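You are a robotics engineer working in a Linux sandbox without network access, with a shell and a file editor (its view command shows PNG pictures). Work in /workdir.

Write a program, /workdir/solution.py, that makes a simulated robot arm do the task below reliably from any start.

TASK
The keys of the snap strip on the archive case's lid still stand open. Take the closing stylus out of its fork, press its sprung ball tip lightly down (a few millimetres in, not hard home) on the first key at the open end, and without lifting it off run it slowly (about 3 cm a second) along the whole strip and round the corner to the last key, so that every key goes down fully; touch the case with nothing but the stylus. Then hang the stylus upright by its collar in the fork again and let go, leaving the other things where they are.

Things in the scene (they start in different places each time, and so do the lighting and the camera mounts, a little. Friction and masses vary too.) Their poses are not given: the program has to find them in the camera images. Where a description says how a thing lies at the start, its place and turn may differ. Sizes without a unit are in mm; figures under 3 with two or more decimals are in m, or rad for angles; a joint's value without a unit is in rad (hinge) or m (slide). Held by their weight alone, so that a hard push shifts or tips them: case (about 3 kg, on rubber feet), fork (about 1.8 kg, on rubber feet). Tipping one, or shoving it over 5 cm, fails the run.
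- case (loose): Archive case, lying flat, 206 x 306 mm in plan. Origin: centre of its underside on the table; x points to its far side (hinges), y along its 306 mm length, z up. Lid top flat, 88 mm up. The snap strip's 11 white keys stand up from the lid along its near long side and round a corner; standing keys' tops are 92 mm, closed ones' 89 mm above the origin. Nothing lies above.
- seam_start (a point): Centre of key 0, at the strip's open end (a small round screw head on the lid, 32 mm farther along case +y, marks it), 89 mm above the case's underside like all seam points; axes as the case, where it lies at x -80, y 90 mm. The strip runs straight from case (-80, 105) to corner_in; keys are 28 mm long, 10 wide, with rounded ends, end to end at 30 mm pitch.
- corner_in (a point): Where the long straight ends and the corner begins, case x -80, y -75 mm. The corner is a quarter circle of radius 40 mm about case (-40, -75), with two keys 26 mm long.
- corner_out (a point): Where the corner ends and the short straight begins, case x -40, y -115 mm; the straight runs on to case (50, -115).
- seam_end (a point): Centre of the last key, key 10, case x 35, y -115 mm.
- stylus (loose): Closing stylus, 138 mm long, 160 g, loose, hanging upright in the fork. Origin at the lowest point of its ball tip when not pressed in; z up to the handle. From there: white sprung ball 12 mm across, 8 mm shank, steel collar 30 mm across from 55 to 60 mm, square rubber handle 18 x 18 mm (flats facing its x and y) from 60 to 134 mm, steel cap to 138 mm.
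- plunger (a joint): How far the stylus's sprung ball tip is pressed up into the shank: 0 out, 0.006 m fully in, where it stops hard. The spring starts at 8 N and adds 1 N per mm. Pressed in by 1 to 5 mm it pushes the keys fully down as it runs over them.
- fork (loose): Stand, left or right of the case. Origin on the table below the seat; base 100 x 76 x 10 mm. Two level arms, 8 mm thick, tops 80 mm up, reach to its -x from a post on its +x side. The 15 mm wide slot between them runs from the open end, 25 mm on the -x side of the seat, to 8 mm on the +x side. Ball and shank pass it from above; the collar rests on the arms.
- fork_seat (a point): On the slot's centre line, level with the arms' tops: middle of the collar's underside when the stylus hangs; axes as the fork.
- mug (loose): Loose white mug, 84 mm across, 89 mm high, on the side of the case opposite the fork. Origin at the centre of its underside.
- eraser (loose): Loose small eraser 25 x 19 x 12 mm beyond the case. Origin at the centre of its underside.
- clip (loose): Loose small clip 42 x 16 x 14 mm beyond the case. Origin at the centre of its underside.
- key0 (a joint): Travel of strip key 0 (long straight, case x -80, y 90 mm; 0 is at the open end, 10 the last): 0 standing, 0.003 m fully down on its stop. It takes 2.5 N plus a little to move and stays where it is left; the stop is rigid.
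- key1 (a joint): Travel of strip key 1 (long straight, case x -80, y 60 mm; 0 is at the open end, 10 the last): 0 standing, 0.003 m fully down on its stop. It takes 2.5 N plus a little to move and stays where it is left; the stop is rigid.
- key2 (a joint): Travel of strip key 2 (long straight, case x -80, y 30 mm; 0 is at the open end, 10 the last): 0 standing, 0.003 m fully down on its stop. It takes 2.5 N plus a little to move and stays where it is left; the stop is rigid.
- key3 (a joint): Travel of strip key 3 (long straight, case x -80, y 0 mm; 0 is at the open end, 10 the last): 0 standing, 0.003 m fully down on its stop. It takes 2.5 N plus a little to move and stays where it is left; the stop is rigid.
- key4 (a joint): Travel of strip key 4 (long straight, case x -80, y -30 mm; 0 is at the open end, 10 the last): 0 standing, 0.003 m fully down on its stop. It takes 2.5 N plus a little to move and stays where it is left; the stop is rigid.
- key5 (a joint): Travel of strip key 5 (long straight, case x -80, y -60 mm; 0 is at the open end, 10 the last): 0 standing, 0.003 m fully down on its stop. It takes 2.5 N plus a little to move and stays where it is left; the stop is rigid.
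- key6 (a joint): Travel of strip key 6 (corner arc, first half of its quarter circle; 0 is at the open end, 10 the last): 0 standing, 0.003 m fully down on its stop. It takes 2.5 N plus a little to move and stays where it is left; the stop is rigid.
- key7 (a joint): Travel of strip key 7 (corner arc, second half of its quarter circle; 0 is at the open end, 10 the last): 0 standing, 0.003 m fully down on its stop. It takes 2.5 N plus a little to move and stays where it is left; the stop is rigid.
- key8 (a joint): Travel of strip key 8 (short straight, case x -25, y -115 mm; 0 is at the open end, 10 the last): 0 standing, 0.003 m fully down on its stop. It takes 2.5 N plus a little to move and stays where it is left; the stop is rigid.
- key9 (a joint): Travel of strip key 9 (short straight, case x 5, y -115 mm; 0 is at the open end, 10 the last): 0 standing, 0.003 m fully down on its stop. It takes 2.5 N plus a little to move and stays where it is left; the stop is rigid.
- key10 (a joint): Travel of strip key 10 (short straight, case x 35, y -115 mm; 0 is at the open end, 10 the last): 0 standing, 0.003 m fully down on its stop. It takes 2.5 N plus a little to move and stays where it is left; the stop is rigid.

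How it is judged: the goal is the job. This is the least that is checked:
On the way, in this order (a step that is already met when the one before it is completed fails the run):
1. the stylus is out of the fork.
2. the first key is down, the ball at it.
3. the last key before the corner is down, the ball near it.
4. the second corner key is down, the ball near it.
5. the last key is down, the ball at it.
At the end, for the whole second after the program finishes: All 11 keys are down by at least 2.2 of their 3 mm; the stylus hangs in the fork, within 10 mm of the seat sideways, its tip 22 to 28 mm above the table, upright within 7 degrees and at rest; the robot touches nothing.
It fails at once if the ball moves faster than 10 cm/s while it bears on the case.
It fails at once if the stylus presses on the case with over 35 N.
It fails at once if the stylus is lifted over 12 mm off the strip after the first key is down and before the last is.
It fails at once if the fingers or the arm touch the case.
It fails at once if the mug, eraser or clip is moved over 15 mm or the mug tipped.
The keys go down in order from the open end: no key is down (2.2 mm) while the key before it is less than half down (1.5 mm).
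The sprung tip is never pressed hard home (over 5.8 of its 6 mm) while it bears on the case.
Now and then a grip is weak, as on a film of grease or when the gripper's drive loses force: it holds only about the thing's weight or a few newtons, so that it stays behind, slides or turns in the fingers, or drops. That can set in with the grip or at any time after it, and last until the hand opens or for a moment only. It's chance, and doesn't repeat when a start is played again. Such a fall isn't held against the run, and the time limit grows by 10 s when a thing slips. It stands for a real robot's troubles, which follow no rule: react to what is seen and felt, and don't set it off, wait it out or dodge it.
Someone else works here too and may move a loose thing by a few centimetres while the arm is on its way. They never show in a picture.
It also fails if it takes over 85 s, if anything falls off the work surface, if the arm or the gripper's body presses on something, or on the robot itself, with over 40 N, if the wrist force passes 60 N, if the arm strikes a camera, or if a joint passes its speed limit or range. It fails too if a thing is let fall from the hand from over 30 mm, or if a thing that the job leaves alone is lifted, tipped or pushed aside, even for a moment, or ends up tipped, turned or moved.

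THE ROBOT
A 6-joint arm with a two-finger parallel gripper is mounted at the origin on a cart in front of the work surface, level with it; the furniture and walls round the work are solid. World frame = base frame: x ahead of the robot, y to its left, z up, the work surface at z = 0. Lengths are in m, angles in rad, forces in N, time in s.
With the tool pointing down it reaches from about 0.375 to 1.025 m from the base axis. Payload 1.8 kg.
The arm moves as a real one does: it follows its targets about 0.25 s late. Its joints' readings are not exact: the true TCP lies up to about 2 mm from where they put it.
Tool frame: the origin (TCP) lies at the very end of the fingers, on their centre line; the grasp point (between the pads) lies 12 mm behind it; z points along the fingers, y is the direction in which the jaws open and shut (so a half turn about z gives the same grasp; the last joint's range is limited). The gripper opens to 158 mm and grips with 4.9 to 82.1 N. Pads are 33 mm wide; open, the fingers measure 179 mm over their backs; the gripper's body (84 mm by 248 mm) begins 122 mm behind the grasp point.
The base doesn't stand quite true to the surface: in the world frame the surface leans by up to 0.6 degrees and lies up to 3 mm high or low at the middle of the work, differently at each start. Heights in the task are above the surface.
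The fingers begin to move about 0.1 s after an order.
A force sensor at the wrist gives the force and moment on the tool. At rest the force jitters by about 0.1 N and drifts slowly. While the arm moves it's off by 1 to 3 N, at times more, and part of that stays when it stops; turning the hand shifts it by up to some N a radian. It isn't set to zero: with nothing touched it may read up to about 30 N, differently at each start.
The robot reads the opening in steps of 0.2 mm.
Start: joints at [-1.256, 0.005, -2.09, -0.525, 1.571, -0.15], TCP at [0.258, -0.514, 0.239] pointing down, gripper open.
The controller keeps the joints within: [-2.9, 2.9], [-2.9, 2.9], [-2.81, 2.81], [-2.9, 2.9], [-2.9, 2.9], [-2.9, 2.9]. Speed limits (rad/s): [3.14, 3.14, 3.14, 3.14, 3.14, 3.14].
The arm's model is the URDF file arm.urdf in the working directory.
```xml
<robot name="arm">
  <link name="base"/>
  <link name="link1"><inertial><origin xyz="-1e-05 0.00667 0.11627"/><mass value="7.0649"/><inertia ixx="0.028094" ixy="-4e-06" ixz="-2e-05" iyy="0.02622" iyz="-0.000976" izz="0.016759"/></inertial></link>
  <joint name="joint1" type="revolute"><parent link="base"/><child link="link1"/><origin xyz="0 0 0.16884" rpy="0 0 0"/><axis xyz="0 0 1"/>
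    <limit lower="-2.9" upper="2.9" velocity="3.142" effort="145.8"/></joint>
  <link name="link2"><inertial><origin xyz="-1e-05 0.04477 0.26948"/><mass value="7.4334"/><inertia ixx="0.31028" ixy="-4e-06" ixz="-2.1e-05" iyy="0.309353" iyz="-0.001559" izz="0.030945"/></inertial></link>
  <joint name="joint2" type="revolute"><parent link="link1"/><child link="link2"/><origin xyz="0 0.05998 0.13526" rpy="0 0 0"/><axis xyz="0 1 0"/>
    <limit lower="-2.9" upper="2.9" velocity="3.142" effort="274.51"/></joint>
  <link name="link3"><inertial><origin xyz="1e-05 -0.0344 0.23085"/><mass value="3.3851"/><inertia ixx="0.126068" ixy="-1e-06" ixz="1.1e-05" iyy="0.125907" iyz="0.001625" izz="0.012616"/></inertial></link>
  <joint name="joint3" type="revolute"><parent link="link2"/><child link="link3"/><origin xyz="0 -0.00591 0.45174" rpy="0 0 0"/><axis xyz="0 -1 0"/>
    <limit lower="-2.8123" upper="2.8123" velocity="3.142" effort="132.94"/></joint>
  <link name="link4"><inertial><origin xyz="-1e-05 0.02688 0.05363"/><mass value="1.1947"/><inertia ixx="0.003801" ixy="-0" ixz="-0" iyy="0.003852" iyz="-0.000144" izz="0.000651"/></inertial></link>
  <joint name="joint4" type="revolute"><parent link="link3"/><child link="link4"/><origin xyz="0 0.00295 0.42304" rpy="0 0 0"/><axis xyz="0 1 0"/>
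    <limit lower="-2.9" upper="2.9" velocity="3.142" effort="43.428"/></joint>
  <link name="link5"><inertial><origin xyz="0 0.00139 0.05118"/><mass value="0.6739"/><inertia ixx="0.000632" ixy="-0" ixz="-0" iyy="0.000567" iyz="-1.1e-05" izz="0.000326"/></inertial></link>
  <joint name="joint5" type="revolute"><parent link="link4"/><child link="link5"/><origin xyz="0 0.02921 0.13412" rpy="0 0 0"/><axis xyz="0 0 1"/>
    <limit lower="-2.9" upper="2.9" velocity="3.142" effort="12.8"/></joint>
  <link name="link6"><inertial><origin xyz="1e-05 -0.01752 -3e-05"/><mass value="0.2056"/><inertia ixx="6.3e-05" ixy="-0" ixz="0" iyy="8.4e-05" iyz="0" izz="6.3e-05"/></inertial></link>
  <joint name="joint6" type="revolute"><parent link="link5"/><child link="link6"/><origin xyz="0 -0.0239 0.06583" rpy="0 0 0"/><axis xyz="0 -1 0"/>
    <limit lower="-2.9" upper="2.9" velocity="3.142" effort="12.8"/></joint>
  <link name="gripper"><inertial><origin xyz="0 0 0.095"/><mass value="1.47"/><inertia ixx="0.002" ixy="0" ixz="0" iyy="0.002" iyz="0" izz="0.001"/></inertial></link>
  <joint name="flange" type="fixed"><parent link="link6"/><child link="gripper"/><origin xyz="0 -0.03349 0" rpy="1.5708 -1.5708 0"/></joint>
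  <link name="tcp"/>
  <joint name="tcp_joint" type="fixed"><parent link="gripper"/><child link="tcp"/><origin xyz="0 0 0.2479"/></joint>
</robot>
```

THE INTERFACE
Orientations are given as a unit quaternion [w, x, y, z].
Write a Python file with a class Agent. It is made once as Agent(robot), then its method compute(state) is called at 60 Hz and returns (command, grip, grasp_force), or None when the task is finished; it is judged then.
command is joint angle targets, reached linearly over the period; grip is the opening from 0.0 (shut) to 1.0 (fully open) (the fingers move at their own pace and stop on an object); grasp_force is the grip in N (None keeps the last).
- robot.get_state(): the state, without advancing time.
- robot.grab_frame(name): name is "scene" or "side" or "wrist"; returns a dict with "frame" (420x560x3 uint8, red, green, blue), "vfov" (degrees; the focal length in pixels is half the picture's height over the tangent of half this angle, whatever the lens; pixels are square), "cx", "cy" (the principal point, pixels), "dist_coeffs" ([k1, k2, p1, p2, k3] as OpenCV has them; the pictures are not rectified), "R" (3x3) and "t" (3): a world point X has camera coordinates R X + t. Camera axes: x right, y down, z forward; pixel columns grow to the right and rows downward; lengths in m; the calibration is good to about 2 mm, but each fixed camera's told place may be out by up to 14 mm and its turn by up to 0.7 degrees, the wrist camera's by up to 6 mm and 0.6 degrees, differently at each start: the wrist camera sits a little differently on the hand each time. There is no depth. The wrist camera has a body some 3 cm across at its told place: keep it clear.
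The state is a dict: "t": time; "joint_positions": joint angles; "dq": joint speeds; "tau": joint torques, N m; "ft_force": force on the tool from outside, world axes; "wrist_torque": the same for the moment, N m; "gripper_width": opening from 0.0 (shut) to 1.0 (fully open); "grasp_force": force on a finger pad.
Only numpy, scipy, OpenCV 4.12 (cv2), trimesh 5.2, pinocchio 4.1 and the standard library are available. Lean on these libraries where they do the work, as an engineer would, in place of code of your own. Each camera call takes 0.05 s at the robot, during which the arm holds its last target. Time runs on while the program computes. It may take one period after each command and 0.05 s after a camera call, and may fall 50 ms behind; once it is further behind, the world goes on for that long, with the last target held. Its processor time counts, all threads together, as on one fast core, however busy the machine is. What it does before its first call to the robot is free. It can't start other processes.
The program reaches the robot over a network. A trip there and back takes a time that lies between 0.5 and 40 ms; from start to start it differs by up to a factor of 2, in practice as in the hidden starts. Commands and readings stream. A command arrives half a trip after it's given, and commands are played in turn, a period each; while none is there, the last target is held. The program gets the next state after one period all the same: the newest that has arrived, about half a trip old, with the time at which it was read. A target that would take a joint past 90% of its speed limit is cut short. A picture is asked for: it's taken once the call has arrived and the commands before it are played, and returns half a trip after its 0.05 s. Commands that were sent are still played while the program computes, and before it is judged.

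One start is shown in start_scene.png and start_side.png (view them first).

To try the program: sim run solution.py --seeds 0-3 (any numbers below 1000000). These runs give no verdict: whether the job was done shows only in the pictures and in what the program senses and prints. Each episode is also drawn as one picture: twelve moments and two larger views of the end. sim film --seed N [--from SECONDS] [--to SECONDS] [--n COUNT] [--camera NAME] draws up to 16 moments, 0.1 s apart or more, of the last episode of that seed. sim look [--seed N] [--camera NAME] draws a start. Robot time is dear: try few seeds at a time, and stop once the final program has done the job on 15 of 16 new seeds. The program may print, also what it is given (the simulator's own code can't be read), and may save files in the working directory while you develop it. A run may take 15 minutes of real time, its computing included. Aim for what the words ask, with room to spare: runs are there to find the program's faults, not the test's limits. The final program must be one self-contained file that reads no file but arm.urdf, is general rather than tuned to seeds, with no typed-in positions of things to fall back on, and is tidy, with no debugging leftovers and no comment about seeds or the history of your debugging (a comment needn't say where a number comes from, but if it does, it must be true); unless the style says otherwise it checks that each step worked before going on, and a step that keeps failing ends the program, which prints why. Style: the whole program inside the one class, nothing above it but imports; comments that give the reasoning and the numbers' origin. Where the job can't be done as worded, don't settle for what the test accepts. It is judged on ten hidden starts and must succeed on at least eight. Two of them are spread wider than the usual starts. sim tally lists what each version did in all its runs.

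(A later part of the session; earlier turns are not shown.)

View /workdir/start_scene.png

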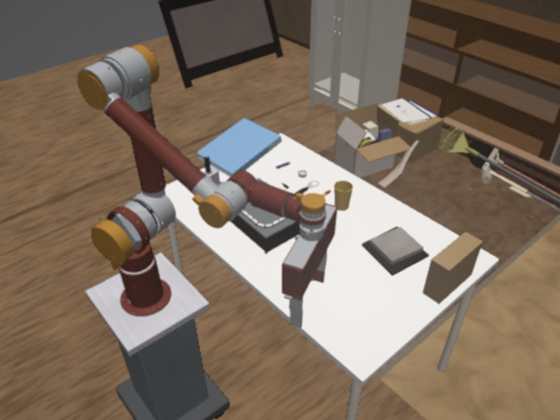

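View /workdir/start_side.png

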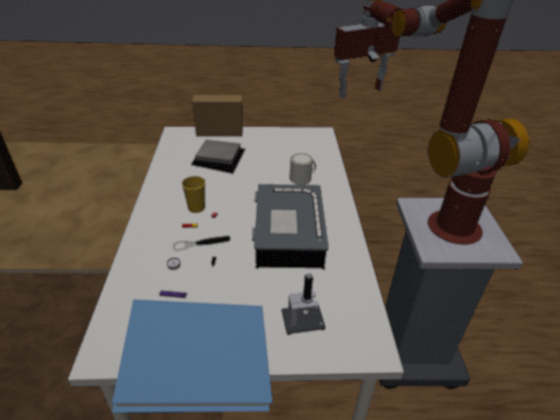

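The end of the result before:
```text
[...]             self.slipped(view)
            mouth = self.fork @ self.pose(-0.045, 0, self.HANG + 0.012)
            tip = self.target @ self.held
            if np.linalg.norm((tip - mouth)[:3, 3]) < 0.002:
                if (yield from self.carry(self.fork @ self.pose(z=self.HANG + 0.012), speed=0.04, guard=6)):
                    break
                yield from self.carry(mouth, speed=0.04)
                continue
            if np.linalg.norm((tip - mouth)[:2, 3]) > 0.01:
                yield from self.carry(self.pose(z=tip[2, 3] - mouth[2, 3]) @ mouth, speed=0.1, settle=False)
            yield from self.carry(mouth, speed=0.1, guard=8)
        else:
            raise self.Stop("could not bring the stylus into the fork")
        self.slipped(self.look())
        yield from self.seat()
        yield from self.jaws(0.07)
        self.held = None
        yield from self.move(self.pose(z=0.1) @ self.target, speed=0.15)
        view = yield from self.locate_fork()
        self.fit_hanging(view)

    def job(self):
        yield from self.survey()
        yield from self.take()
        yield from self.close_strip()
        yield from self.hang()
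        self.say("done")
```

```bash
cd /workdir; cp solution.py v2.py; cat > solution.py <<'E'
from types import SimpleNamespace

import cv2
import numpy as np
import pinocchio as pin
from scipy.ndimage import gaussian_filter1d
from scipy.optimize import least_squares


class Agent:
    """Closes the case's snap strip with the stylus and hangs the stylus up again.

    Everything is found with the wrist camera, whose mount is first calibrated on the strip's keys. Pictures give
    places on the table; touch gives the heights that matter (collar, first key, fork seat). The job is a generator
    that yields once a control period. Poses are 4x4 matrices in the world frame unless said otherwise.
    """

    class Stop(Exception):
        """A step keeps failing; the message says why."""

    class CaseMoved(Exception):
        """The strip is no longer where the ball was being taken."""

    DT = 1 / 60
    OPENING = 0.158                             # the gripper's full opening
    GRIP_FORCE = 60.0                           # ample against 10 N of push, and within the gripper's 82 N
    DOWN = np.diag([1.0, -1.0, -1.0, 1.0])      # turns an upright frame into a tool frame that points down
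    BODY_ROW = 345                              # the gripper's body fills the wrist picture from about row 350

    # The strip, from the task's description. A place on it is the distance s from the centre of key 0.
    KEY_UP, KEY_DOWN = 0.092, 0.089
    LONG, RADIUS = 0.165, 0.040
    ARC = RADIUS * np.pi / 2
    KEY_AT = np.r_[0.03 * np.arange(6), LONG + ARC * np.array([0.25, 0.75]), LONG + ARC + 0.015 + 0.03 * np.arange(3)]

    # The stylus. It is gripped just above its collar: the lever on the wrist is then shortest, and if the grip gives
    # way under the push the collar comes up against the fingertips. The gap left is enough to show such a slip.
    HANG = 0.025                                # tip's height in the fork: arms at 80 mm less collar at 55 mm
    COLLAR_TOP, CAP_TOP = 0.060, 0.138
    COLLAR_GAP = 0.0025
    # The spring gives 8 N plus 1 N/mm, so this is 1.7 mm in. It is at the light end of the 1 to 5 mm that work
    # because a harder push makes the ball jump faster out of the grooves between keys (see pace).
    PRESS = 9.7

    # The joints, from fits to logged torques and tracking errors (joint 6 carries no load here; its stiffnesses are
    # nominal): dry friction (N m), the servo's stiffness (N m/rad), and the whole give under a load (rad/N m).
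    FRICTION = np.array([8.8, 13.0, 6.3, 2.8, 0.6, 0.7])
    STIFFNESS = np.array([2000.0, 4200.0, 2100.0, 600.0, 300.0, 300.0])
    COMPLIANCE = 1 / np.array([1000.0, 3500.0, 1600.0, 390.0, 130.0, 300.0])

    def __init__(self, robot):
        self.model = pin.buildModelFromUrdf("arm.urdf")
        self.data = self.model.createData()
        self.tcp = self.model.getFrameId("tcp")
        self.keys = np.array([self.strip(s)[:3, 3] for s in self.KEY_AT])
        self.key_axes = np.array([self.strip(s)[:2, 1] for s in self.KEY_AT])

        # Convex solids whose outlines are sought in pictures. Sizes are the task's, less the bevels; the bevels, the
        # cap's flat top, the fork's top plate and the place of its base were measured in wrist pictures.
        self.handle = self.prism(-0.009, 0.009, 0.009, 0.061, 0.1325, 0.003)
        self.cap = self.disc(0.0068, self.CAP_TOP)
        self.collar = self.disc(0.015, 0.055, self.COLLAR_TOP)
        self.ball = self.disc(0.006, 0.002, 0.008)
        self.fork_base = self.prism(-0.045, 0.055, 0.038, 0.002, 0.0095, 0.004)
        self.fork_top = self.prism(-0.025, 0.0417, 0.0217, 0.080, 0.080, 0.001)
        self.fork_slot = self.prism(-0.025, 0.008, 0.0075, 0.080, 0.080, 0.0005)

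        self.mount, self.zoom = np.eye(4), 1.0  # corrections to the camera's told pose and focal length
        self.case = self.fork = None
        self.held = None                        # the stylus in the tool frame, while it is gripped
        self.hanging_z = None                   # the tip's height in the fork, as felt
        self.closed = np.zeros(len(self.keys), bool)
        self.weak = False                       # the grip has given way and has not been renewed since
        self.level = 0.0                        # height over the strip at which the spring is pressed in by PRESS
        self.forces, self.zero = [], np.zeros(3)

        self.robot = robot
        self.state = robot.get_state()
        self.q = np.array(self.state["joint_positions"])
        self.target = self.fk(self.q)
        self.opening = self.OPENING
        self.wanted, self.expected = [(self.state["t"], self.q)], self.q
        self.preload = None                     # the servos' friction torques when contact began; None while free
        self.load = np.zeros(3)                 # drag expected on the ball
        self.trim, self.integral, self.heading = np.zeros((3, 6))
        self.steps = self.job()

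    def compute(self, state):
        self.state = state
        self.forces = self.forces[-29:] + [np.array(state["ft_force"])]
        try:
            next(self.steps)
        except StopIteration:
            return None
        except self.Stop as why:
            self.say(f"stopped: {why}")
            return None
        return self.q + self.servo_trim(), self.opening / self.OPENING, self.GRIP_FORCE

    def say(self, text):
        print(f"{self.state['t']:5.1f} s  {text}")

    # ------------------------------------------------------------------------------------------------ geometry

    @staticmethod
    def pose(x=0.0, y=0.0, z=0.0, rx=0.0, ry=0.0, rz=0.0):
        T = np.eye(4)
        T[:3, :3] = pin.rpy.rpyToMatrix(float(rx), float(ry), float(rz))
        T[:3, 3] = x, y, z
        return T

    @staticmethod
    def apply(T, points):
        return points @ T[:3, :3].T + T[:3, 3]

    @staticmethod
    def yaw(T):
        return np.arctan2(T[1, 0], T[0, 0])

    @staticmethod
    def prism(x0, x1, half_y, z0, z1, corner):
        """Corners of an upright box whose upright edges are rounded."""
        ring = [(x + sx * corner * (np.cos(a) - 1), sy * (half_y + corner * (np.sin(a) - 1)))
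                for x, sx in ((x0, -1), (x1, 1)) for sy in (-1, 1) for a in np.radians([0, 45, 90])]
        return np.unique([(x, y, z) for x, y in ring for z in (z0, z1)], axis=0)

    @staticmethod
    def disc(radius, *heights):
        angles = np.linspace(0, 2 * np.pi, 24, endpoint=False)
        return np.array([(radius * np.cos(a), radius * np.sin(a), z) for a in angles for z in heights])

    def swing(self, rx, ry):
        """A tilt of the stylus about the place where the pads hold it."""
        return self.pose(z=0.075, rx=rx, ry=ry) @ self.pose(z=-0.075)

    def strip(self, s):
        """Frame on the standing keys' tops, in the case's frame, with -y pointing on along the strip.

        The hand turns with this frame, so the drag bears on a pad's face and cannot turn the stylus between the pads.
        """
        turn = np.clip((s - self.LONG) / self.RADIUS, 0, np.pi / 2)
        x = -0.040 - self.RADIUS * np.cos(turn) + max(s - self.LONG - self.ARC, 0)
        y = -0.075 - self.RADIUS * np.sin(turn) + max(self.LONG - s, 0)
        return self.pose(x, y, self.KEY_UP, rz=turn)

    def over(self, s, height, aside=0.0):
        return self.case @ self.strip(s) @ self.pose(x=aside, z=height)

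    def height_over(self, s, hand):
        return (np.linalg.inv(self.over(s, 0)) @ hand @ self.held)[2, 3]

    def fk(self, q):
        pin.framesForwardKinematics(self.model, self.data, np.asarray(q))
        return self.data.oMf[self.tcp].homogeneous.copy()

    def jacobian(self, q):
        return pin.computeFrameJacobian(self.model, self.data, q, self.tcp, pin.LOCAL_WORLD_ALIGNED)

    def ik(self, T):
        """Newton steps from the present targets, which keeps the arm on its branch."""
        q = self.q.copy()
        for _ in range(40):
            now = self.fk(q)
            error = np.r_[T[:3, 3] - now[:3, 3], pin.log3(T[:3, :3] @ now[:3, :3].T)]
            if np.abs(error).max() < 1e-6:
                if np.all(np.abs(q) < self.model.upperPositionLimit - 0.03):
                    return q
                break
            step = np.linalg.solve(self.jacobian(q), error)
            q += step * min(1.0, 0.3 / np.abs(step).max())
        raise self.Stop(f"the arm cannot reach {T[:3, 3].round(3)}")

    # ---------------------------------------------------------------------------------------- feeling and moving

    def hand(self):
        return self.fk(self.state["joint_positions"])

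    def width(self):
        return self.state["gripper_width"] * self.OPENING

    def gripping(self):
        return self.state["grasp_force"] > 0.5 * self.GRIP_FORCE

    def force(self, ticks=3):
        return np.mean(self.forces[-ticks:], axis=0)

    def push(self, ticks=3):
        """Upward force on the ball, against the reading taken just before it was lowered."""
        return self.force(ticks)[2] - self.zero[2]

    def command(self, T):
        self.q, self.target = self.ik(T), T

    def begin_contact(self):
        gravity = pin.computeGeneralizedGravity(self.model, self.data, np.asarray(self.state["joint_positions"]))
        self.preload = np.clip(self.state["tau"] - gravity, -self.FRICTION, self.FRICTION)
        self.heading, self.integral = self.preload / self.FRICTION, np.zeros(6)

    def servo_trim(self):
        """Offsets to the joint targets that keep the ball on the strip.

        In contact the servos stop making up for friction and load: left alone, a joint that reverses sticks for up
        to 0.01 rad, which takes the ball off a 10 mm key. So friction and drag are fed forward and the rest integrated.
        """
        now, (before, previous) = self.state["t"], self.wanted[-1]
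        self.wanted = self.wanted[-15:] + [(now, self.q)]
        # Where a free arm would be by now. Its 0.25 s of lag fits a delay of 0.12 s and a time constant of 0.135 s.
        delayed = next((q for t, q in reversed(self.wanted) if t <= now - 0.12), self.wanted[0][1])
        self.expected = self.expected + (delayed - self.expected) * (1 - np.exp(-(now - before) / 0.135))
        if self.preload is None:
            self.trim = 0.9 * self.trim
            return self.trim
        speed = (self.q - previous) / self.DT
        self.heading += (np.sign(speed) - self.heading) * np.minimum(np.abs(speed) / 0.01, 1)
        lever = self.target[:3, :3] @ self.held[:3, 3]
        torque = self.jacobian(self.q).T @ np.r_[self.load, np.cross(lever, self.load)]
        error = self.expected - self.state["joint_positions"]
        if abs(torque[4]) < 0.6:                # unloaded, joint 5 has free play in which an integrator would hunt
            error[4] = -self.integral[4]
        self.integral = np.clip(self.integral + 1.5 * self.DT * error, -0.025, 0.025)    # 1.5/s is calm with that lag
        friction = (self.heading * self.FRICTION - self.preload) / self.STIFFNESS
        self.trim = self.integral + friction - torque * self.COMPLIANCE
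        return self.trim

    def wait(self, seconds):
        for _ in range(round(seconds / self.DT)):
            yield

    def settle(self):
        yield from self.wait(0.25)
        for _ in range(40):
            if np.abs(self.state["joint_positions"] - self.q).max() < 6e-4:
                break
            yield

    def move(self, goal, speed=0.25, guard=None, settle=True):
        """Takes the hand straight to goal at a mean speed. Halts and returns False on meeting guard newtons."""
        start = self.target
        shift = goal[:3, 3] - start[:3, 3]
        turn = pin.log3(goal[:3, :3] @ start[:3, :3].T)
        length, angle = np.linalg.norm(shift), np.linalg.norm(turn)
        # A minimum-jerk move peaks at 1.9 times its mean speed and at an acceleration of 5.8 distance / time^2.
        # Joints are so kept near two thirds of their speed limit, and the hand within 1.2 m/s^2 and 5 rad/s^2.
        seconds = max(length / speed, np.abs(self.ik(goal) - self.q).max() / 1.1,
                      np.sqrt(5.8 * length / 1.2), np.sqrt(5.8 * angle / 5.0), 0.2)
        ticks = int(np.ceil(seconds / self.DT))
        zero = self.force(10)
        for i in range(1, ticks + 1 + (18 if guard else 0)):     # a guard stays up while the arm catches up
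            u = min(i / ticks, 1.0)
            u = u ** 3 * (10 - 15 * u + 6 * u * u)
            T = self.pose(*(start[:3, 3] + u * shift))
            T[:3, :3] = pin.exp3(u * turn) @ start[:3, :3]
            self.command(T)
            yield
            if guard and np.linalg.norm(self.force() - zero) > guard:
                self.command(self.hand())
                yield from self.settle()
                return False
        if settle:
            yield from (self.wait(0.1) if guard else self.settle())
        return True

    def rise(self, height, **how):
        return (yield from self.move(self.pose(z=height) @ self.target, **how))

    def carry(self, stylus, **how):
        """Moves the hand so that the stylus, as it now sits in the fingers, takes the given pose."""
        return (yield from self.move(stylus @ np.linalg.inv(self.held), **how))

    def feel_down(self, travel):
        """Creeps down until something is met. At 5 mm/s the arm's lag adds under 1.5 mm, which is then taken back."""
        zero, floor = self.force(8)[2], self.target[2, 3] - travel
        while self.force()[2] - zero < 3.0:
            if self.target[2, 3] < floor:
                return False
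            self.command(self.pose(z=-0.005 * self.DT) @ self.target)
            yield
        self.command(self.pose(z=self.hand()[2, 3] - self.target[2, 3]) @ self.target)
        return True

    def jaws(self, opening):
        self.opening = opening
        yield from self.wait(0.25)
        for _ in range(30):
            before = self.width()
            yield from self.wait(0.07)
            if abs(self.width() - before) < 0.0003:
                break

    # -------------------------------------------------------------------------------------------------- camera

    def look(self):
        shot = self.robot.grab_frame("wrist")
        rgb = shot["frame"]
        focal = rgb.shape[0] / 2 / np.tan(np.radians(shot["vfov"]) / 2)
        K = np.array([[focal, 0, shot["cx"]], [0, focal, shot["cy"]], [0, 0, 1]])
        gray = cv2.undistort(cv2.cvtColor(rgb, cv2.COLOR_RGB2GRAY), K, np.asarray(shot["dist_coeffs"]))
        told = np.eye(4)
        told[:3, :3], told[:3, 3] = shot["R"], shot["t"]
        return SimpleNamespace(gray=gray.astype(np.float32), focal=focal, centre=K[:2, 2], told=np.linalg.inv(told),
                               hand=self.fk(self.robot.get_state()["joint_positions"]), width=self.width())

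    def project(self, view, points):
        camera = view.told @ self.mount
        local = (points - camera[:3, 3]) @ camera[:3, :3]
        return local[..., :2] / np.maximum(local[..., 2:], 0.01) * view.focal * self.zoom + view.centre

    def on_plane(self, view, pixels, z):
        camera = view.told @ self.mount
        rays = np.c_[(pixels - view.centre) / (view.focal * self.zoom), np.ones(len(pixels))] @ camera[:3, :3].T
        return camera[:3, 3] + rays * (z - camera[2, 3]) / rays[:, 2:]

    @staticmethod
    def sample(image, pixels):
        return cv2.remap(image, pixels.astype(np.float32), None, cv2.INTER_LINEAR, borderMode=cv2.BORDER_REPLICATE)

    def fingers(self, view):
        """Solids that generously cover the two fingers."""
        profile = ((-0.001, 0.001), (0.011, 0.001), (-0.001, -0.04), (0.022, -0.05), (0.01, -0.13), (0.04, -0.13))
        finger = np.array([(x, view.width / 2 + y, z) for x in (-0.018, 0.018) for y, z in profile])
        return [self.apply(view.hand, finger * (1, side, 1)) for side in (-1, 1)]

    def in_the_way(self, view):
        """The fingers and what they hold."""
        stylus = [] if self.held is None else [self.handle, self.collar, self.ball]
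        return self.fingers(view) + [self.apply(view.hand @ self.held, solid) for solid in stylus]

    def clear_of(self, view, solids):
        """Mask of the pixels that neither these solids nor the gripper's body hide."""
        mask = np.zeros(view.gray.shape, np.uint8)
        mask[4:self.BODY_ROW - 1, 4:-4] = 1
        for solid in solids:
            shape = cv2.convexHull(self.project(view, solid).round().astype(np.int32))
            cv2.fillConvexPoly(mask, shape, 0)
            cv2.polylines(mask, [shape], True, 0, 3)
        return mask

    # ------------------------------------------------------------------------------------------ seeing the case

    def key_blobs(self, view):
        """Pixel centres, places and long axes of the whole bright patches that have a key's size."""
        gray = view.gray[:self.BODY_ROW]
        # Each key lies in a black frame, which parts it from its neighbours and from the lid.
        white = (gray > 0.72 * cv2.dilate(gray, np.ones((9, 9)))) & (gray > 0.7 * np.percentile(gray[::4, ::4], 95))
        _, labels, stats, centres = cv2.connectedComponentsWithStats(white.astype(np.uint8), connectivity=4)
        clear = self.clear_of(view, self.in_the_way(view))
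        blobs = []
        for i in np.flatnonzero((stats[:, 4] > 60) & (stats[:, 4] < 1500)):
            x, y, w, h, _ = stats[i]
            rows, cols = np.nonzero(labels[y:y + h, x:x + w] == i)
            flat = self.on_plane(view, np.c_[cols + x, rows + y], self.KEY_UP)[:, :2]
            variance, direction = np.linalg.eigh(np.cov(flat.T))
            across, along = np.sqrt(12 * np.abs(variance))       # the sides of a rectangle with these variances
            if 0.008 < across < 0.013 and 0.021 < along < 0.030 and clear[rows + y, cols + x].all():
                blobs.append((centres[i], flat.mean(axis=0), direction[:, 1]))
        return np.array(blobs).reshape(-1, 3, 2).transpose(1, 0, 2)

    def find_keys(self, view):
        """Tells which patch is which key, by trying each as every key of the long straight. None if in doubt."""
        pixels, places, axes = self.key_blobs(view)
        known = None if self.case is None else self.apply(self.case, self.keys)[:, :2]
        best = (0, None, None, False)
        for place, (ux, uy) in zip(np.r_[places, places], np.r_[axes, -axes]):
            R = np.array([[uy, ux], [-ux, uy]])
            if known is not None and R[:, 0] @ self.case[:2, 0] < 0:
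                continue
            askew = np.abs(self.key_axes @ R.T @ axes.T) < np.cos(0.22)      # corner keys are turned by 0.39 rad
            for key in self.keys[:6, :2]:
                guess = (self.keys[:, :2] - key) @ R.T + place
                apart = np.linalg.norm(guess[:, None] - places, axis=2) + askew
                unmoved = known is not None and np.abs(guess - known).max() < 0.008
                score = np.maximum(0, 1 - (apart.min(axis=1) / 0.010) ** 2).sum() + 0.5 * unmoved
                if score > best[0]:
                    best = score, apart, self.pose(*(place - R @ key), rz=np.arctan2(-ux, uy)), unmoved
        _, apart, case, unmoved = best
        index = [] if apart is None else np.flatnonzero(apart.min(axis=1) < 0.010)
        # A few keys in a row look the same when shifted by one key: they can confirm a pose, but not find a new one.
        certain = len(index) >= 6 and (index.max() > 5 or known is not None)
        if not (certain or (unmoved and len(index) >= 3)):
            return None
        return SimpleNamespace(view=view, index=index, case=case, pixels=pixels[apart.argmin(axis=1)[index]])

    def key_errors(self, seen, case):
        tops = self.keys - np.outer(self.closed, (0, 0, self.KEY_UP - self.KEY_DOWN))
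        return (self.project(seen.view, self.apply(case, tops[seen.index])) - seen.pixels).ravel()

    def calibrate(self, sightings):
        """Fits the camera's mount, its focal length and the case's pose together. False if the views disagree."""
        start = sightings[-1].case
        # Prior spreads: the mount and the surface by the task's stated errors; the case's place and turn are free.
        spread = np.array([4e-3] * 3 + [7e-3] * 3 + [4e-3] + [1, 1, 3e-3, 7e-3, 7e-3, 1])

        def errors(p):
            p = p * spread
            self.mount, self.zoom, self.case = self.pose(*p[:6]), 1 + p[6], start @ self.pose(*p[7:])
            return np.concatenate([self.key_errors(seen, self.case) for seen in sightings])

        fit = least_squares(lambda p: np.r_[errors(p) / 0.4, p], np.zeros(len(spread)), method="lm")
        if np.sqrt(np.mean(errors(fit.x) ** 2)) < 0.7 and np.abs(fit.x).max() < 4:       # sound fits leave 0.2 px
            return True
        self.mount, self.zoom, self.case = np.eye(4), 1.0, None
        return False

    def key_is_down(self, view, key):
        """A closed key's rounded ends have sunk into the black frame: it looks about 2.3 mm shorter than it is."""
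        along = np.arange(-160, 161) * 0.0001
        lines = np.array([np.c_[x + 0 * along, along, 0 * along - 0.003] for x in np.linspace(-0.002, 0.002, 5)])
        profile = self.sample(view.gray, self.project(view, self.apply(self.over(self.KEY_AT[key], 0), lines)))
        slope = gaussian_filter1d(profile.mean(axis=0), 3, order=1)
        length = along[250 + slope[250:].argmin()] - along[slope[:70].argmax()]
        return (0.026 if key in (6, 7) else 0.028) - length > 0.0013

    def update_case(self, view, s):
        """Updates the case's pose and the state of the keys in sight. Returns the strip's shift at s, or None."""
        seen = self.find_keys(view)
        if seen is None:
            return None
        fit = least_squares(lambda p: np.r_[self.key_errors(seen, self.case @ self.pose(p[0], p[1], rz=p[2])), 10 * p[2]],
                            np.zeros(3), method="lm")
        if np.sqrt(np.mean(fit.fun ** 2)) > 1.5:
            return None
        before = self.over(s, 0)
        self.case = self.case @ self.pose(fit.x[0], fit.x[1], rz=fit.x[2])
        self.closed[seen.index] = [self.key_is_down(view, key) for key in seen.index]
        return np.linalg.norm((self.over(s, 0) - before)[:3, 3])

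    # -------------------------------------------------------------------------------- seeing the fork and stylus

    def outline(self, view, solid, hidden_by):
        """Points 3 px apart on the visible outline of a convex solid, and the outward normals in the picture."""
        flat = self.project(view, solid)
        hull = cv2.convexHull(flat.astype(np.float32), returnPoints=False).ravel()
        hull = np.r_[hull, hull[0]]
        sides = np.diff(flat[hull], axis=0)
        lengths = np.linalg.norm(sides, axis=1)
        run = np.r_[0, np.cumsum(lengths)]
        at = np.arange(1.0, run[-1], 3.0)
        side = np.searchsorted(run, at) - 1
        share = ((at - run[side]) / lengths[side])[:, None]
        points = solid[hull[side]] * (1 - share) + solid[hull[side + 1]] * share
        normals = sides[side][:, ::-1] * (1, -1) / lengths[side, None]
        mask = self.clear_of(view, hidden_by)
        cols, rows = np.clip(self.project(view, points).round().astype(int), 0, np.array(mask.shape[::-1]) - 1).T
        seen = mask[rows, cols] > 0
        return points[seen], normals[seen]

    def fit_outlines(self, view, place, spread, parts, others, reaches):
        """Pulls a thing's outlines onto the picture's edges, searching less far (reaches, px) in each round.

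        place turns parameters into the thing's pose and spread is their prior spread. A part is (solid, shade, own
        solids that hide it), with shade 1 for lighter than its surroundings, -1 for darker, 0 for either; others are
        further solids in the way. Returns the pose and, for each part, the share of its outline that lies on an edge.
        """
        p = np.zeros(len(spread))
        smooth = cv2.GaussianBlur(view.gray, (0, 0), 0.7)
        for reach in reaches:
            T = place(p * spread)
            found = [self.outline(view, self.apply(T, solid), [self.apply(T, o) for o in own] + others)
                     for solid, _, own in parts]
            points, normals = (np.concatenate(a) for a in zip(*found))
            if len(points) < 12:
                return T, np.zeros(len(parts))
            part = np.repeat(np.arange(len(parts)), [len(f[0]) for f in found])
            shade = np.array([shade for _, shade, _ in parts])[part, None]
            pixels, local = self.project(view, points), self.apply(np.linalg.inv(T), points)

            # The steepest change along each normal, favouring near ones; a parabola places it between the samples.
            steps = np.arange(-reach - 1, reach + 1.1, 0.5)
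            profiles = self.sample(smooth, pixels[:, None] + steps[:, None] * normals[:, None])
            slope = np.gradient(profiles, 0.5, axis=1) / (profiles.mean(axis=1, keepdims=True) + 20)
            slope = np.where(shade == 0, np.abs(slope), -shade * slope)
            peak = (slope * (1 - 0.5 * (steps / (reach + 1)) ** 2))[:, 1:-1].argmax(axis=1) + 1
            a, b, c = (slope[np.arange(len(peak)), peak + k] for k in (-1, 0, 1))
            offset = steps[peak] + 0.5 * np.clip(0.5 * (c - a) / np.maximum(2 * b - a - c, 1e-6), -1, 1)
            edge = b > 0.025

            def errors(p):
                moved = self.project(view, self.apply(place(p * spread), local))
                return ((moved - pixels) * normals).sum(axis=1) - offset

            p = least_squares(lambda p: np.r_[errors(p)[edge], 0.3 * p], p, loss="cauchy",
                              f_scale=max(0.6, reach / 4), max_nfev=6).x
        good = edge & (np.abs(errors(p)) < 1.2)
        return place(p * spread), np.array([good[part == i].sum() / max((part == i).sum(), 8) for i in range(len(parts))])

    def fit_fork(self, view, guess, lift=0.001):
        """The fork's pose near guess and how well it fits, or (None, 0). lift is the prior spread of its height."""
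        hanging = [solid + (0, 0, self.HANG) for solid in (self.handle, self.collar)] if self.held is None else []
        parts = [(self.fork_base, -1, [self.fork_top] + hanging), (self.fork_top, 0, [self.fork_slot] + hanging)]
        fork, support = self.fit_outlines(view, lambda p: guess @ self.pose(*p[:3], rz=p[3]),
                                          np.array([0.02, 0.02, lift, 0.3]), parts, self.in_the_way(view), (10, 6, 3, 2))
        # Something of another size would fit only at another height than the table's.
        sound = support[0] > 0.7 and support[1] > 0.5 and abs(fork[2, 3] - self.case[2, 3]) < 0.015
        return (fork, support.sum()) if sound else (None, 0)

    def find_fork(self, view):
        """Seeks the dark 100 x 76 mm base in a plan view of the table, then fits the whole fork to the best spots."""
        cell, size = 0.003, 240
        corner = view.hand[:2, 3] - cell * size / 2
        ix, iy = np.meshgrid(np.arange(size), np.arange(size))
        table = np.dstack([corner[0] + cell * ix, corner[1] + cell * iy, np.full(ix.shape, self.case[2, 3] + 0.007)])
        plan = self.sample(np.log(view.gray[:self.BODY_ROW] + 20), self.project(view, table))
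        slope = np.dstack(np.gradient(cv2.GaussianBlur(plan, (0, 0), 1.0))[::-1])
        slope /= np.linalg.norm(slope, axis=2, keepdims=True) + 0.05         # direction counts, contrast hardly
        rim = np.array([(x, 0.038 * s, 0, s) for x in np.linspace(-0.046, 0.046, 16) for s in (-1, 1)]
                       + [(0.05 * s, y, s, 0) for y in np.linspace(-0.034, 0.034, 12) for s in (-1, 1)])
        angles, scores = np.radians(np.arange(-90, 90, 7.5)), []
        for angle in angles:
            R = self.pose(rz=angle)[:2, :2]
            kernel = np.zeros((45, 45, 2), np.float32)
            cols, rows = (rim[:, :2] @ R.T / cell + 22).round().astype(int).T
            kernel[rows, cols] = rim[:, 2:] @ R.T / len(rim)
            scores.append(sum(cv2.filter2D(slope[..., k], -1, kernel[..., k]) for k in (0, 1)))
        score, angle = np.max(scores, axis=0), angles[np.argmax(scores, axis=0)]
        for _ in range(3):
            row, col = np.unravel_index(score.argmax(), score.shape)
            if score[row, col] < 0.45:
                break
            centre = self.pose(*(corner + cell * np.array([col, row])), self.case[2, 3], rz=angle[row, col])
            # The base looks the same after a half turn. The top plate tells the two apart, or the last pose does.
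            guesses = [centre @ self.pose(rz=flip) @ self.pose(x=-0.005) for flip in (0, np.pi)]
            fits = [self.fit_fork(view, g) for g in guesses if self.fork is None or g[:3, 0] @ self.fork[:3, 0] >= 0]
            fork, _ = max(fits, key=lambda fit: fit[1])
            if fork is not None:
                return fork
            cv2.circle(score, (int(col), int(row)), 12, 0, -1)
        return None

    def fit_hanging(self, view):
        """The pose of the stylus in the fork, or None. It may be turned, or hang some way along the slot."""
        seat = self.fork @ self.pose(z=self.HANG)
        parts = [(self.handle, -1, []), (self.cap, 1, [])]
        fits = [self.fit_outlines(view, lambda p: seat @ self.pose(p[0] + x, p[1], rz=p[2] + turn) @ self.swing(*p[3:]),
                                  np.array([0.005, 0.005, 0.5, 0.005, 0.005]), parts, self.fingers(view), (10, 5, 3, 2))
                for x, turn in ((0, 0), (0, -0.5), (0, 0.5), (-0.008, 0), (-0.016, 0))]
        stylus, support = max(fits, key=lambda fit: fit[1].sum())
        return stylus if support.min() > 0.6 else None

    def fit_held(self, view, slide=0.002):
        """The stylus's pose in the tool frame, or None. Between flat pads it can only slide, and turn about their axis.

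        slide is the prior spread of its lengthwise place, which a picture gives only to some 3 mm.
        """
        foot, above_foot = self.handle[self.handle[:, 2] < 0.1], np.maximum(self.handle, (-1, -1, 0.075))
        parts = [(self.cap, 1, []), (self.handle, -1, [self.cap]), (foot, -1, [above_foot])]

        def fit(guess, reaches):
            return self.fit_outlines(view, lambda p: view.hand @ guess @ self.pose(*p[:3]) @ self.swing(0, p[3]),
                                     np.array([0.003, 0.0005, slide, 0.03]), parts, self.fingers(view), reaches)

        stylus, support = fit(self.held, (6, 3, 2))
        if np.any(support < (0.6, 0.6, 0.5)):
            # It has moved far: seek the light cap in its black rim all over the plane between the pads.
            x, z = (a.ravel() for a in np.meshgrid(np.arange(-0.05, 0.05, 0.001), np.arange(0.0, 0.086, 0.003)))
            rings = np.c_[x, 0 * x, z][:, None] + np.r_[self.disc(0.005, 0)[::2], self.disc(0.0083, 0)[::2]]
            shade = np.log(self.sample(view.gray, self.project(view, self.apply(view.hand @ self.DOWN, rings))) + 20)
            best = (shade[:, :12].min(axis=1) - shade[:, :12].std(axis=1) - shade[:, 12:].mean(axis=1)).argmax()
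            pitch = np.arctan2(x[best], max(z[best] - 0.012, 0.01))          # as if turned about the grasp point
            guesses = [self.DOWN @ self.pose(x[best], 0, z[best], ry=pitch + extra) @ self.pose(z=-self.CAP_TOP)
                       for extra in np.arange(-0.32, 0.33, 0.08)]
            fits = [(stylus, support)] + [fit(guess, (8, 4, 2)) for guess in guesses]
            stylus, support = max(fits, key=lambda f: f[1].sum())
        return np.linalg.inv(view.hand) @ stylus if support[0] > 0.6 and support[1] > 0.5 else None

    def slipped(self, view):
        """Whether the stylus has moved in the fingers; if so its new pose is taken over."""
        if view.width < 0.010:
            self.held = None
            raise self.Stop("the stylus has fallen from the hand")
        held = self.fit_held(view)
        if held is None:
            return False
        # Sliding and turning move the collar and cap up or down the picture (the cap by 1.2 px for each mm slid);
        # sideways movement is only the pads flexing under the drag.
        marks = np.array([(0, 0, self.COLLAR_TOP), (0, 0, self.CAP_TOP)])
        before, now = (self.project(view, self.apply(view.hand @ T, marks)) for T in (self.held, held))
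        if np.abs(now - before)[:, 1].max() < 2.0:
            return False
        if not self.weak:
            self.say("the stylus has slipped in the fingers")
        self.held, self.weak = held, True
        return True

    # ----------------------------------------------------------------------------------- step 1: finding things

    def survey(self):
        # Viewpoints over the near part of the table, high enough to see some 0.7 m of its width.
        views, seen = [], None
        for x, y in ((0.47, -0.22), (0.47, 0.0), (0.47, 0.22), (0.62, 0.0)):
            yield from self.move(self.pose(x, y, 0.34) @ self.DOWN, speed=0.35)
            views.append(self.look())
            seen = self.find_keys(views[-1])
            if seen:
                break
        else:
            raise self.Stop("the strip's keys are not in sight")

        # Turning the hand shows how far the camera sits to the side of its told place, tilting how far along the hand.
        for needed in (4, 3, 3):
            middle = seen.case @ self.pose(-0.03, -0.02, self.KEY_UP)
            sightings = []
            for turn, tilt in ((-1.1, 0.0), (0.0, 0.5), (0.0, -0.25), (1.1, 0.0)):
                stand = middle @ self.pose(ry=tilt, rz=turn) @ self.pose(-0.06, 0, 0.20)
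                yield from self.move(stand @ self.DOWN, speed=0.3)
                sightings += filter(None, [self.find_keys(self.look())])
            seen = sightings[-1] if sightings else seen
            if len(sightings) >= needed and self.calibrate(sightings):
                break
            self.say("the views of the keys do not agree; looking again")
        else:
            raise self.Stop("the camera could not be calibrated on the keys")

        # The fork stands left or right of the case, and may be in the first picture already.
        self.fork = self.find_fork(views[0])
        for ahead, aside in ((-0.09, 0.32), (-0.09, -0.32), (0.0, -0.45), (0.0, 0.45)):
            if self.fork is None:
                yield from self.move(self.pose(*(self.case[:2, 3] + (ahead, aside)), 0.32) @ self.DOWN, speed=0.3)
                self.fork = self.find_fork(self.look())
        if self.fork is None:
            raise self.Stop("the fork is not in sight")

    def locate_fork(self):
        """Finds the fork afresh, since it may have been moved; backs off for a better view if need be."""
        for _ in range(3):
            view = self.look()
            fork = self.find_fork(view)
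            if fork is not None:
                self.fork = fork
                return view
            yield from self.rise(0.08, settle=False)
            yield from self.move(self.pose(*(-0.02 * self.fork[:3, 0])) @ self.target)
        raise self.Stop("the fork is no longer in sight")

    # -------------------------------------------------------------------------------- step 2: taking the stylus

    def grasp_pose(self, stylus):
        """The hand with its fingertips on the collar and its pads along the flats nearest the slot's direction."""
        turn = (self.yaw(np.linalg.inv(self.fork) @ stylus) + np.pi / 4) % (np.pi / 2) - np.pi / 4
        return self.pose(*self.apply(stylus, np.array([0, 0, self.COLLAR_TOP])), rz=self.yaw(self.fork) + turn) @ self.DOWN

    def reach_stylus(self):
        """Comes down round the handle in three stages, going on only when a picture confirms the aim."""
        # Height of the fingertips over the collar (the first clears the cap), opening, speed, error of aim allowed.
        stages = ((0.10, 0.12, 0.3, 0.010), (0.03, 0.12, 0.1, 0.005), (0.008, 0.06, 0.05, 0.002))
        grasp = self.grasp_pose(self.fork @ self.pose(z=self.HANG))
        stage = 0 if self.target[2, 3] > grasp[2, 3] + 0.05 else 1
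        for _ in range(9):
            height, self.opening, speed, allowed = stages[stage]
            if not (yield from self.move(self.pose(z=height) @ grasp, speed=speed, guard=8 if stage else None)):
                yield from self.rise(0.1, speed=0.1)
                stage = 0
                continue
            view = self.look() if stage == 2 else (yield from self.locate_fork())    # low down, fingers hide the fork
            stylus = self.fit_hanging(view)
            if stylus is None:
                stage = max(stage - 1, 0)
                continue
            before, grasp = grasp, self.grasp_pose(stylus)
            off = np.linalg.norm((grasp - before)[:2, 3])
            if off < allowed and stage == 2:
                return
            if off < allowed:
                stage += 1
            elif stage == 2:
                stage = 1
            elif off > 0.035 and stage == 1:    # too far to step sideways with the handle between the fingers
                yield from self.rise(0.07, speed=0.1)
                stage = 0
        raise self.Stop("could not get the fingers round the stylus")

    def grip_stylus(self):
        """Grips the hanging stylus and lifts it 12 mm, still over its seat. False if it did not come along firmly."""
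        self.opening = 0.024                    # clear of the 18 mm handle, but over the 30 mm collar
        yield from self.wait(0.2)
        if not (yield from self.feel_down(0.014)):
            return False
        self.hanging_z = self.target[2, 3] - self.COLLAR_TOP
        yield from self.rise(self.COLLAR_GAP)
        yield from self.jaws(0.0)
        if not 0.015 < self.width() < 0.0195:
            return False
        self.held, self.weak = self.DOWN @ self.pose(z=-self.COLLAR_TOP - self.COLLAR_GAP), False
        self.held = self.fit_held(self.look(), slide=0.0)
        if self.held is None:
            return False
        free = yield from self.rise(0.012, speed=0.04, guard=10)
        if not self.slipped(self.look()) and free and self.gripping():
            return True
        yield from self.seat()
        return False

    def take(self):
        for _ in range(4):
            yield from self.reach_stylus()
            if (yield from self.grip_stylus()):
                break
            self.say("the grip did not hold; gripping again")
            yield from self.jaws(0.06)
            self.held = None
        else:
            raise self.Stop("the stylus will not stay in the fingers")
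        # Out by the open end, where the shank has 3.5 mm to spare on each side; the ball going up would have 1.5 mm.
        yield from self.move(self.pose(*(-0.038 * self.fork[:3, 0])) @ self.target, speed=0.05, settle=False)
        yield from self.clear_the_lid()

    def clear_the_lid(self):
        """Rises until the ball is 22 mm higher than the keys, as the stylus is then seen to sit in the fingers."""
        for _ in range(3):
            short = self.case[2, 3] + self.KEY_UP + 0.022 - (self.target @ self.held)[2, 3]
            if short < 0.005:
                return
            yield from self.rise(short, speed=0.12, settle=False)
            yield from self.wait(0.3)
            self.slipped(self.look())

    # -------------------------------------------------------------------------------- step 3: closing the strip

    def hover(self, s, height):
        """Brings the ball over the strip at s, but 12 mm outside it so that the keys there are in full view."""
        for _ in range(5):
            yield from self.carry(self.over(s, height, aside=-0.012))
            view = self.look()
            slipped, shift = self.slipped(view), self.update_case(view, s)
            if shift is None:                   # from beside the long straight's middle the whole strip shows
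                yield from self.carry(self.over(0.09, height, aside=-0.035))
                self.update_case(self.look(), s)
            elif shift < 0.004 and not slipped:
                return
        raise self.Stop("could not bring the ball over the strip")

    def watch(self, s, must_see):
        """One picture to check both the case and the grip. Returns whether the stylus has slipped."""
        view = self.look()
        slipped, shift = self.slipped(view), self.update_case(view, s)
        if must_see if shift is None else shift > 0.003:
            raise self.CaseMoved
        return slipped

    def press(self, s):
        """Lowers the ball at 5 mm/s until the spring is pressed in, watching all the way.

        A key gives at 2.5 N and the spring only at 8 N, so 7 N means that the key is down on its stop.
        """
        height, tick = self.height_over(s, self.target), 0
        while self.push() < 7.0:
            if height < -0.016:
                raise self.Stop("the ball does not meet the strip")
            if self.preload is None and self.push() > 1.5:
                self.begin_contact()
            # A picture every 1.25 mm: too soon for a wrong key to go down if the case has just been moved.
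            if tick % 15 == 0 and self.watch(s, must_see=s == 0):
                height = self.height_over(s, self.target)
                yield from self.carry(self.over(s, height), speed=0.015, settle=False)
            height, tick = height - 0.005 * self.DT, tick + 1
            self.command(self.over(s, height) @ np.linalg.inv(self.held))
            yield
        if self.preload is None:
            self.begin_contact()
        self.level = self.height_over(s, self.hand()) - 0.001 * (self.PRESS - max(self.push(), 8.0))
        yield from self.carry(self.over(s, self.level), speed=0.015, settle=False)
        yield from self.wait(0.35)

    def renew_grip(self):
        """Opens the hand a little and shuts it, while the spring holds the stylus between the key and the fingertips.

        If the stylus bears the push although its collar is well below the fingertips, the grip is sound again.
        """
        if (self.DOWN @ self.held)[2, 3] > -self.COLLAR_TOP - 0.008 or not self.gripping():
            self.say("gripping afresh on the strip")
            yield from self.jaws(0.0225)        # the fingertips stay on the collar, which is 30 mm across
            yield from self.jaws(0.0)
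            self.slipped(self.look())
        self.weak = False

    def engage(self, s):
        """Leaves the ball pressed on the strip at s, in a sound grip."""
        for _ in range(5):
            yield from self.press(s)
            if self.watch(s, must_see=s == 0) or self.push() < 7.0:
                continue
            if self.gripping() and not self.weak:
                return
            yield from self.renew_grip()
        raise self.Stop("the stylus will not stay pressed on the strip")

    def pace(self, s):
        """35 mm/s on a key, slower where the ball climbs out of a groove between keys; 26 mm/s over all.

        The ball sticks in each groove while the wrist winds up, and then jumps. That happens with the target about
        6 mm past the groove, and is worst on the long straight, which runs the way the wrist is softest.
        """
        jumps = (self.KEY_AT[1:] + self.KEY_AT[:-1]) / 2 + 0.006
        slowest = np.where(jumps < self.LONG, 0.009, 0.015)
        return 0.035 - ((0.035 - slowest) * np.exp(-((s - jumps) / 0.004) ** 2)).max()

    def stroke(self, s):
        """Runs the ball from s to the last key, or until the grip gives way. Returns where it has got to."""
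        end, case, first_level = self.KEY_AT[-1], self.case, self.level
        speed, drag, trail = 0.0, 3.5, [s]      # the drag starts at its usual value, N, and follows the measured one
        looks = [at for at in self.KEY_AT[[2, 5, 8]] + 0.003 if at > s]      # between them these show keys 0 to 6
        while s < end:
            speed = min(speed + 0.15 * self.DT, self.pace(s), np.sqrt(0.2 * (end - s)) + 0.002)
            s = min(s + speed * self.DT, end)
            trail = trail[-15:] + [s]
            # Corrections from the pictures are blended in over half a second.
            case = case @ pin.exp6(pin.log6(np.linalg.inv(case) @ self.case) * (self.DT / 0.5)).homogeneous
            stylus = case @ self.strip(s) @ self.pose(z=self.level)
            ahead = -stylus[:3, 1]
            drag += (np.clip((self.zero - self.force()) @ ahead, 1, 7) - drag) * self.DT / 2.0
            self.load += (-drag * ahead - self.load) * self.DT / 0.15
            # The lid's lean is known only roughly and the force sensor drifts, so the height heeds both of them.
            self.level += 0.8 * self.DT * (0.001 * (self.push(20) - self.PRESS) - 0.3 * (self.level - first_level))
            self.command(stylus @ np.linalg.inv(self.held))
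            yield
            if looks and s > looks[0]:
                looks.pop(0)
                self.watch(s, must_see=False)
            if self.weak or self.push(6) < 6.0 or not self.gripping():
                # The arm runs on for 0.25 s; bring it back over the place where the ball was.
                self.say("the grip has given way on the strip")
                self.weak, self.load, s = True, np.zeros(3), trail[0]
                yield from self.carry(self.over(s, self.level), speed=0.03, settle=False)
                break
        else:
            yield from self.wait(0.2)
        self.load = np.zeros(3)                 # unwinds the wrist, so that the ball does not skid when lifted
        yield from self.wait(0.4)
        return s

    def lift_off(self):
        """Leaves the ball 7 mm over a closed key: clear of standing ones, and within the 12 mm allowed."""
        self.load = np.zeros(3)
        yield from self.rise(0.004, speed=0.01, settle=False)
        self.preload = None
        yield from self.rise(0.0045, speed=0.02)

    def trace(self, s):
        """Presses the ball down at s, runs it to the last key and lifts it off, renewing the grip where it gives way."""
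        yield from self.carry(self.over(s, 0.004), speed=0.04)
        self.zero = self.force(8)
        for _ in range(6):
            yield from self.engage(s)
            if s < self.KEY_AT[-1]:
                s = yield from self.stroke(s)
            if not self.slipped(self.look()) and not self.weak and self.push() > 7.0:
                yield from self.lift_off()
                if not self.slipped(self.look()) and self.gripping():
                    return
        raise self.Stop("the stylus keeps slipping on the strip")

    def close_strip(self):
        s, height = 0.0, 0.022
        for _ in range(4):
            yield from self.hover(s, height)
            if self.closed.all():
                return
            try:
                yield from self.trace(s)
                yield from self.carry(self.over(self.KEY_AT[-1], 0.006, aside=-0.012), speed=0.05)
                self.update_case(self.look(), s)
                if self.closed.all():
                    return
                self.say(f"keys {np.flatnonzero(~self.closed)} are not seen to be down")
            except self.CaseMoved:
                self.say("the case has been moved")
                yield from self.lift_off()
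            s, height = self.KEY_AT[self.closed.argmin()], 0.005
        raise self.Stop("not all the keys went down")

    # ------------------------------------------------------------------------------- step 4: hanging the stylus

    def seat(self):
        """Lowers the stylus until its collar is felt to rest on the fork's arms."""
        above = (self.target @ self.held)[2, 3] - self.hanging_z
        yield from self.rise(min(0.004 - above, 0), speed=0.03)
        felt = yield from self.feel_down(0.011)
        yield from self.wait(0.25)
        return felt

    def enter_fork(self):
        """Brings the shank in by the slot's open end, with the collar 12 mm over the arms."""
        for _ in range(6):
            self.slipped((yield from self.locate_fork()))
            height = self.hanging_z + 0.012 - self.fork[2, 3]
            mouth = self.fork @ self.pose(-0.045, 0, height)
            off = (self.target @ self.held - mouth)[:3, 3]
            if np.linalg.norm(off) > 0.002:
                if np.linalg.norm(off[:2]) > 0.008:              # the fork has been moved: line up from above it
                    yield from self.clear_the_lid()
                    yield from self.carry(self.pose(z=(self.target @ self.held - mouth)[2, 3]) @ mouth, settle=False)
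                yield from self.carry(mouth, speed=0.1, guard=8)
                continue
            outside = self.target
            if (yield from self.carry(self.fork @ self.pose(z=height), speed=0.04, guard=6)):
                view = self.look()
                self.slipped(view)
                fork, _ = self.fit_fork(view, self.fork, lift=0.0)
                if fork is not None and np.linalg.norm((fork - view.hand @ self.held)[:2, 3]) < 0.005:
                    return
            self.say("the stylus is not over its seat; backing out")
            yield from self.move(outside, speed=0.04)
        raise self.Stop("could not bring the stylus into the fork")

    def hang(self):
        """Hangs the stylus up, lets go and draws back. Returns whether it is then seen hanging at the seat."""
        yield from self.clear_the_lid()
        yield from self.carry(self.fork @ self.pose(-0.045, 0, (self.target @ self.held - self.fork)[2, 3]))
        yield from self.enter_fork()
        # With a weak grip the stylus slides instead of pushing back, and that shows as well that it has landed.
        if not ((yield from self.seat()) or self.slipped(self.look())):
            raise self.Stop("the collar does not meet the fork's arms")
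        yield from self.jaws(0.07)
        self.held = None
        yield from self.rise(0.1, speed=0.15)
        stylus = self.fit_hanging((yield from self.locate_fork()))
        return stylus is not None and np.linalg.norm((stylus - self.fork)[:2, 3]) < 0.007 and stylus[2, 2] > np.cos(0.07)

    def job(self):
        yield from self.survey()
        yield from self.take()
        try:
            yield from self.close_strip()
        except self.Stop:
            if self.held is not None:           # put the tool away before giving up
                yield from self.lift_off()
                yield from self.hang()
            raise
        if not (yield from self.hang()):
            self.say("the stylus does not hang at its seat; hanging it again")
            yield from self.take()
            if not (yield from self.hang()):
                raise self.Stop("the stylus does not hang properly in the fork")
        self.say("done: all keys are seen down and the stylus hangs in the fork")
E
cat > tail.py <<'E'

_Base = Agent
class Agent(_Base):
    def __init__(s, robot):
        s._log=[]; s._views=[]; s._raw=[]
        outer=s
        class R:
            def get_state(_): return robot.get_state()
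            def grab_frame(_, n):
                f=robot.grab_frame(n); outer._raw.append((n,outer.state['t'],f)); return f
        super().__init__(R())
    def look(s,*a,**k):
        v=super().look(*a,**k); v.t=s.state['t']
        s._views.append(dict(vars(v), gray=v.gray.astype(np.uint8), mount=s.mount, zoom=s.zoom, case=s.case, fork=s.fork, held=s.held, closed=s.closed.copy()))
        return v
    def update_case(s,v,x):
        r=super().update_case(v,x)
        if r is None or r>.002: s.say('.. case shift %s'%r)
        return r
    def fit_held(s,v,**k):
        r=super().fit_held(v,**k)
        if r is None: s.say('.. held None')
        return r
    def slipped(s,v):
        r=super().slipped(v)
        if r: s.say('.. held %s pitch %.1f'%(((s.DOWN@s.held)[:3,3]*1e3).round(1),np.degrees((s.DOWN@s.held)[0,2])))
        return r
    def fit_hanging(s,v):
        r=super().fit_hanging(v)
        if r is None or s.closed.any(): s.say('.. hanging %s'%(None if r is None else (np.linalg.inv(s.fork)@r)[:2,2:].T.round(4).tolist()))
        return r
    def _dump(s):
        import pickle
        pickle.dump(dict(log=s._log,views=s._views,raw=s._raw),open(s._name,'wb'))
    def compute(s, st):
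        if not s._log:
            import os
            for n in range(999):
                s._name='d/r%03d.pkl'%n
                try: os.close(os.open(s._name,os.O_CREAT|os.O_EXCL,0o644)); break
                except FileExistsError: pass
            print(s._name)
        try: r=super().compute(st)
        except Exception:
            import traceback; print(traceback.format_exc()); r=None
        s._log.append(dict(st,sent=None if r is None else r[0],want=s.q,expected=s.expected,target=s.target,opening=s.opening,hand=s.hand()))
        if r is None or 84.5<st['t']<84.53: s._dump()
        return r
E
cat > t10.py <<'E'
from lib import *
import sys,time
for n in map(int,sys.argv[1:]):
  o=[];V=load(n)['views']
  for i,v in enumerate(V):
    a,w=at(v);a.state['t']=w.t
    if a.held is not None:
        t=time.time();sl=a.slipped(w);sh=a.update_case(w,0);o.append('%.0f:%s%s%s(%d)'%(w.t,'S' if sl else '',None if sh is None else round(sh*1e3,1),'/%d'%a.closed.sum(),(time.time()-t)*1e3))
        if i==len(V)-2: f,q=a.fit_fork(w,a.fork,lift=0.);print('seatfit',q,None if f is None else (f-w.hand@a.held)[:2,3])
  a,w=at(V[-1]);f0=a.fork;a.fork=None;print(n,*o,'\n fork', [None if (f:=a.find_fork(at(v)[1])) is None else float(round(np.linalg.norm((f-f0)[:2,3])*1e3)) for v in V if v['held'] is None])
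E
python3 chk.py; python3 t10.py 2 3 4 5 10 11 12 13 14
```

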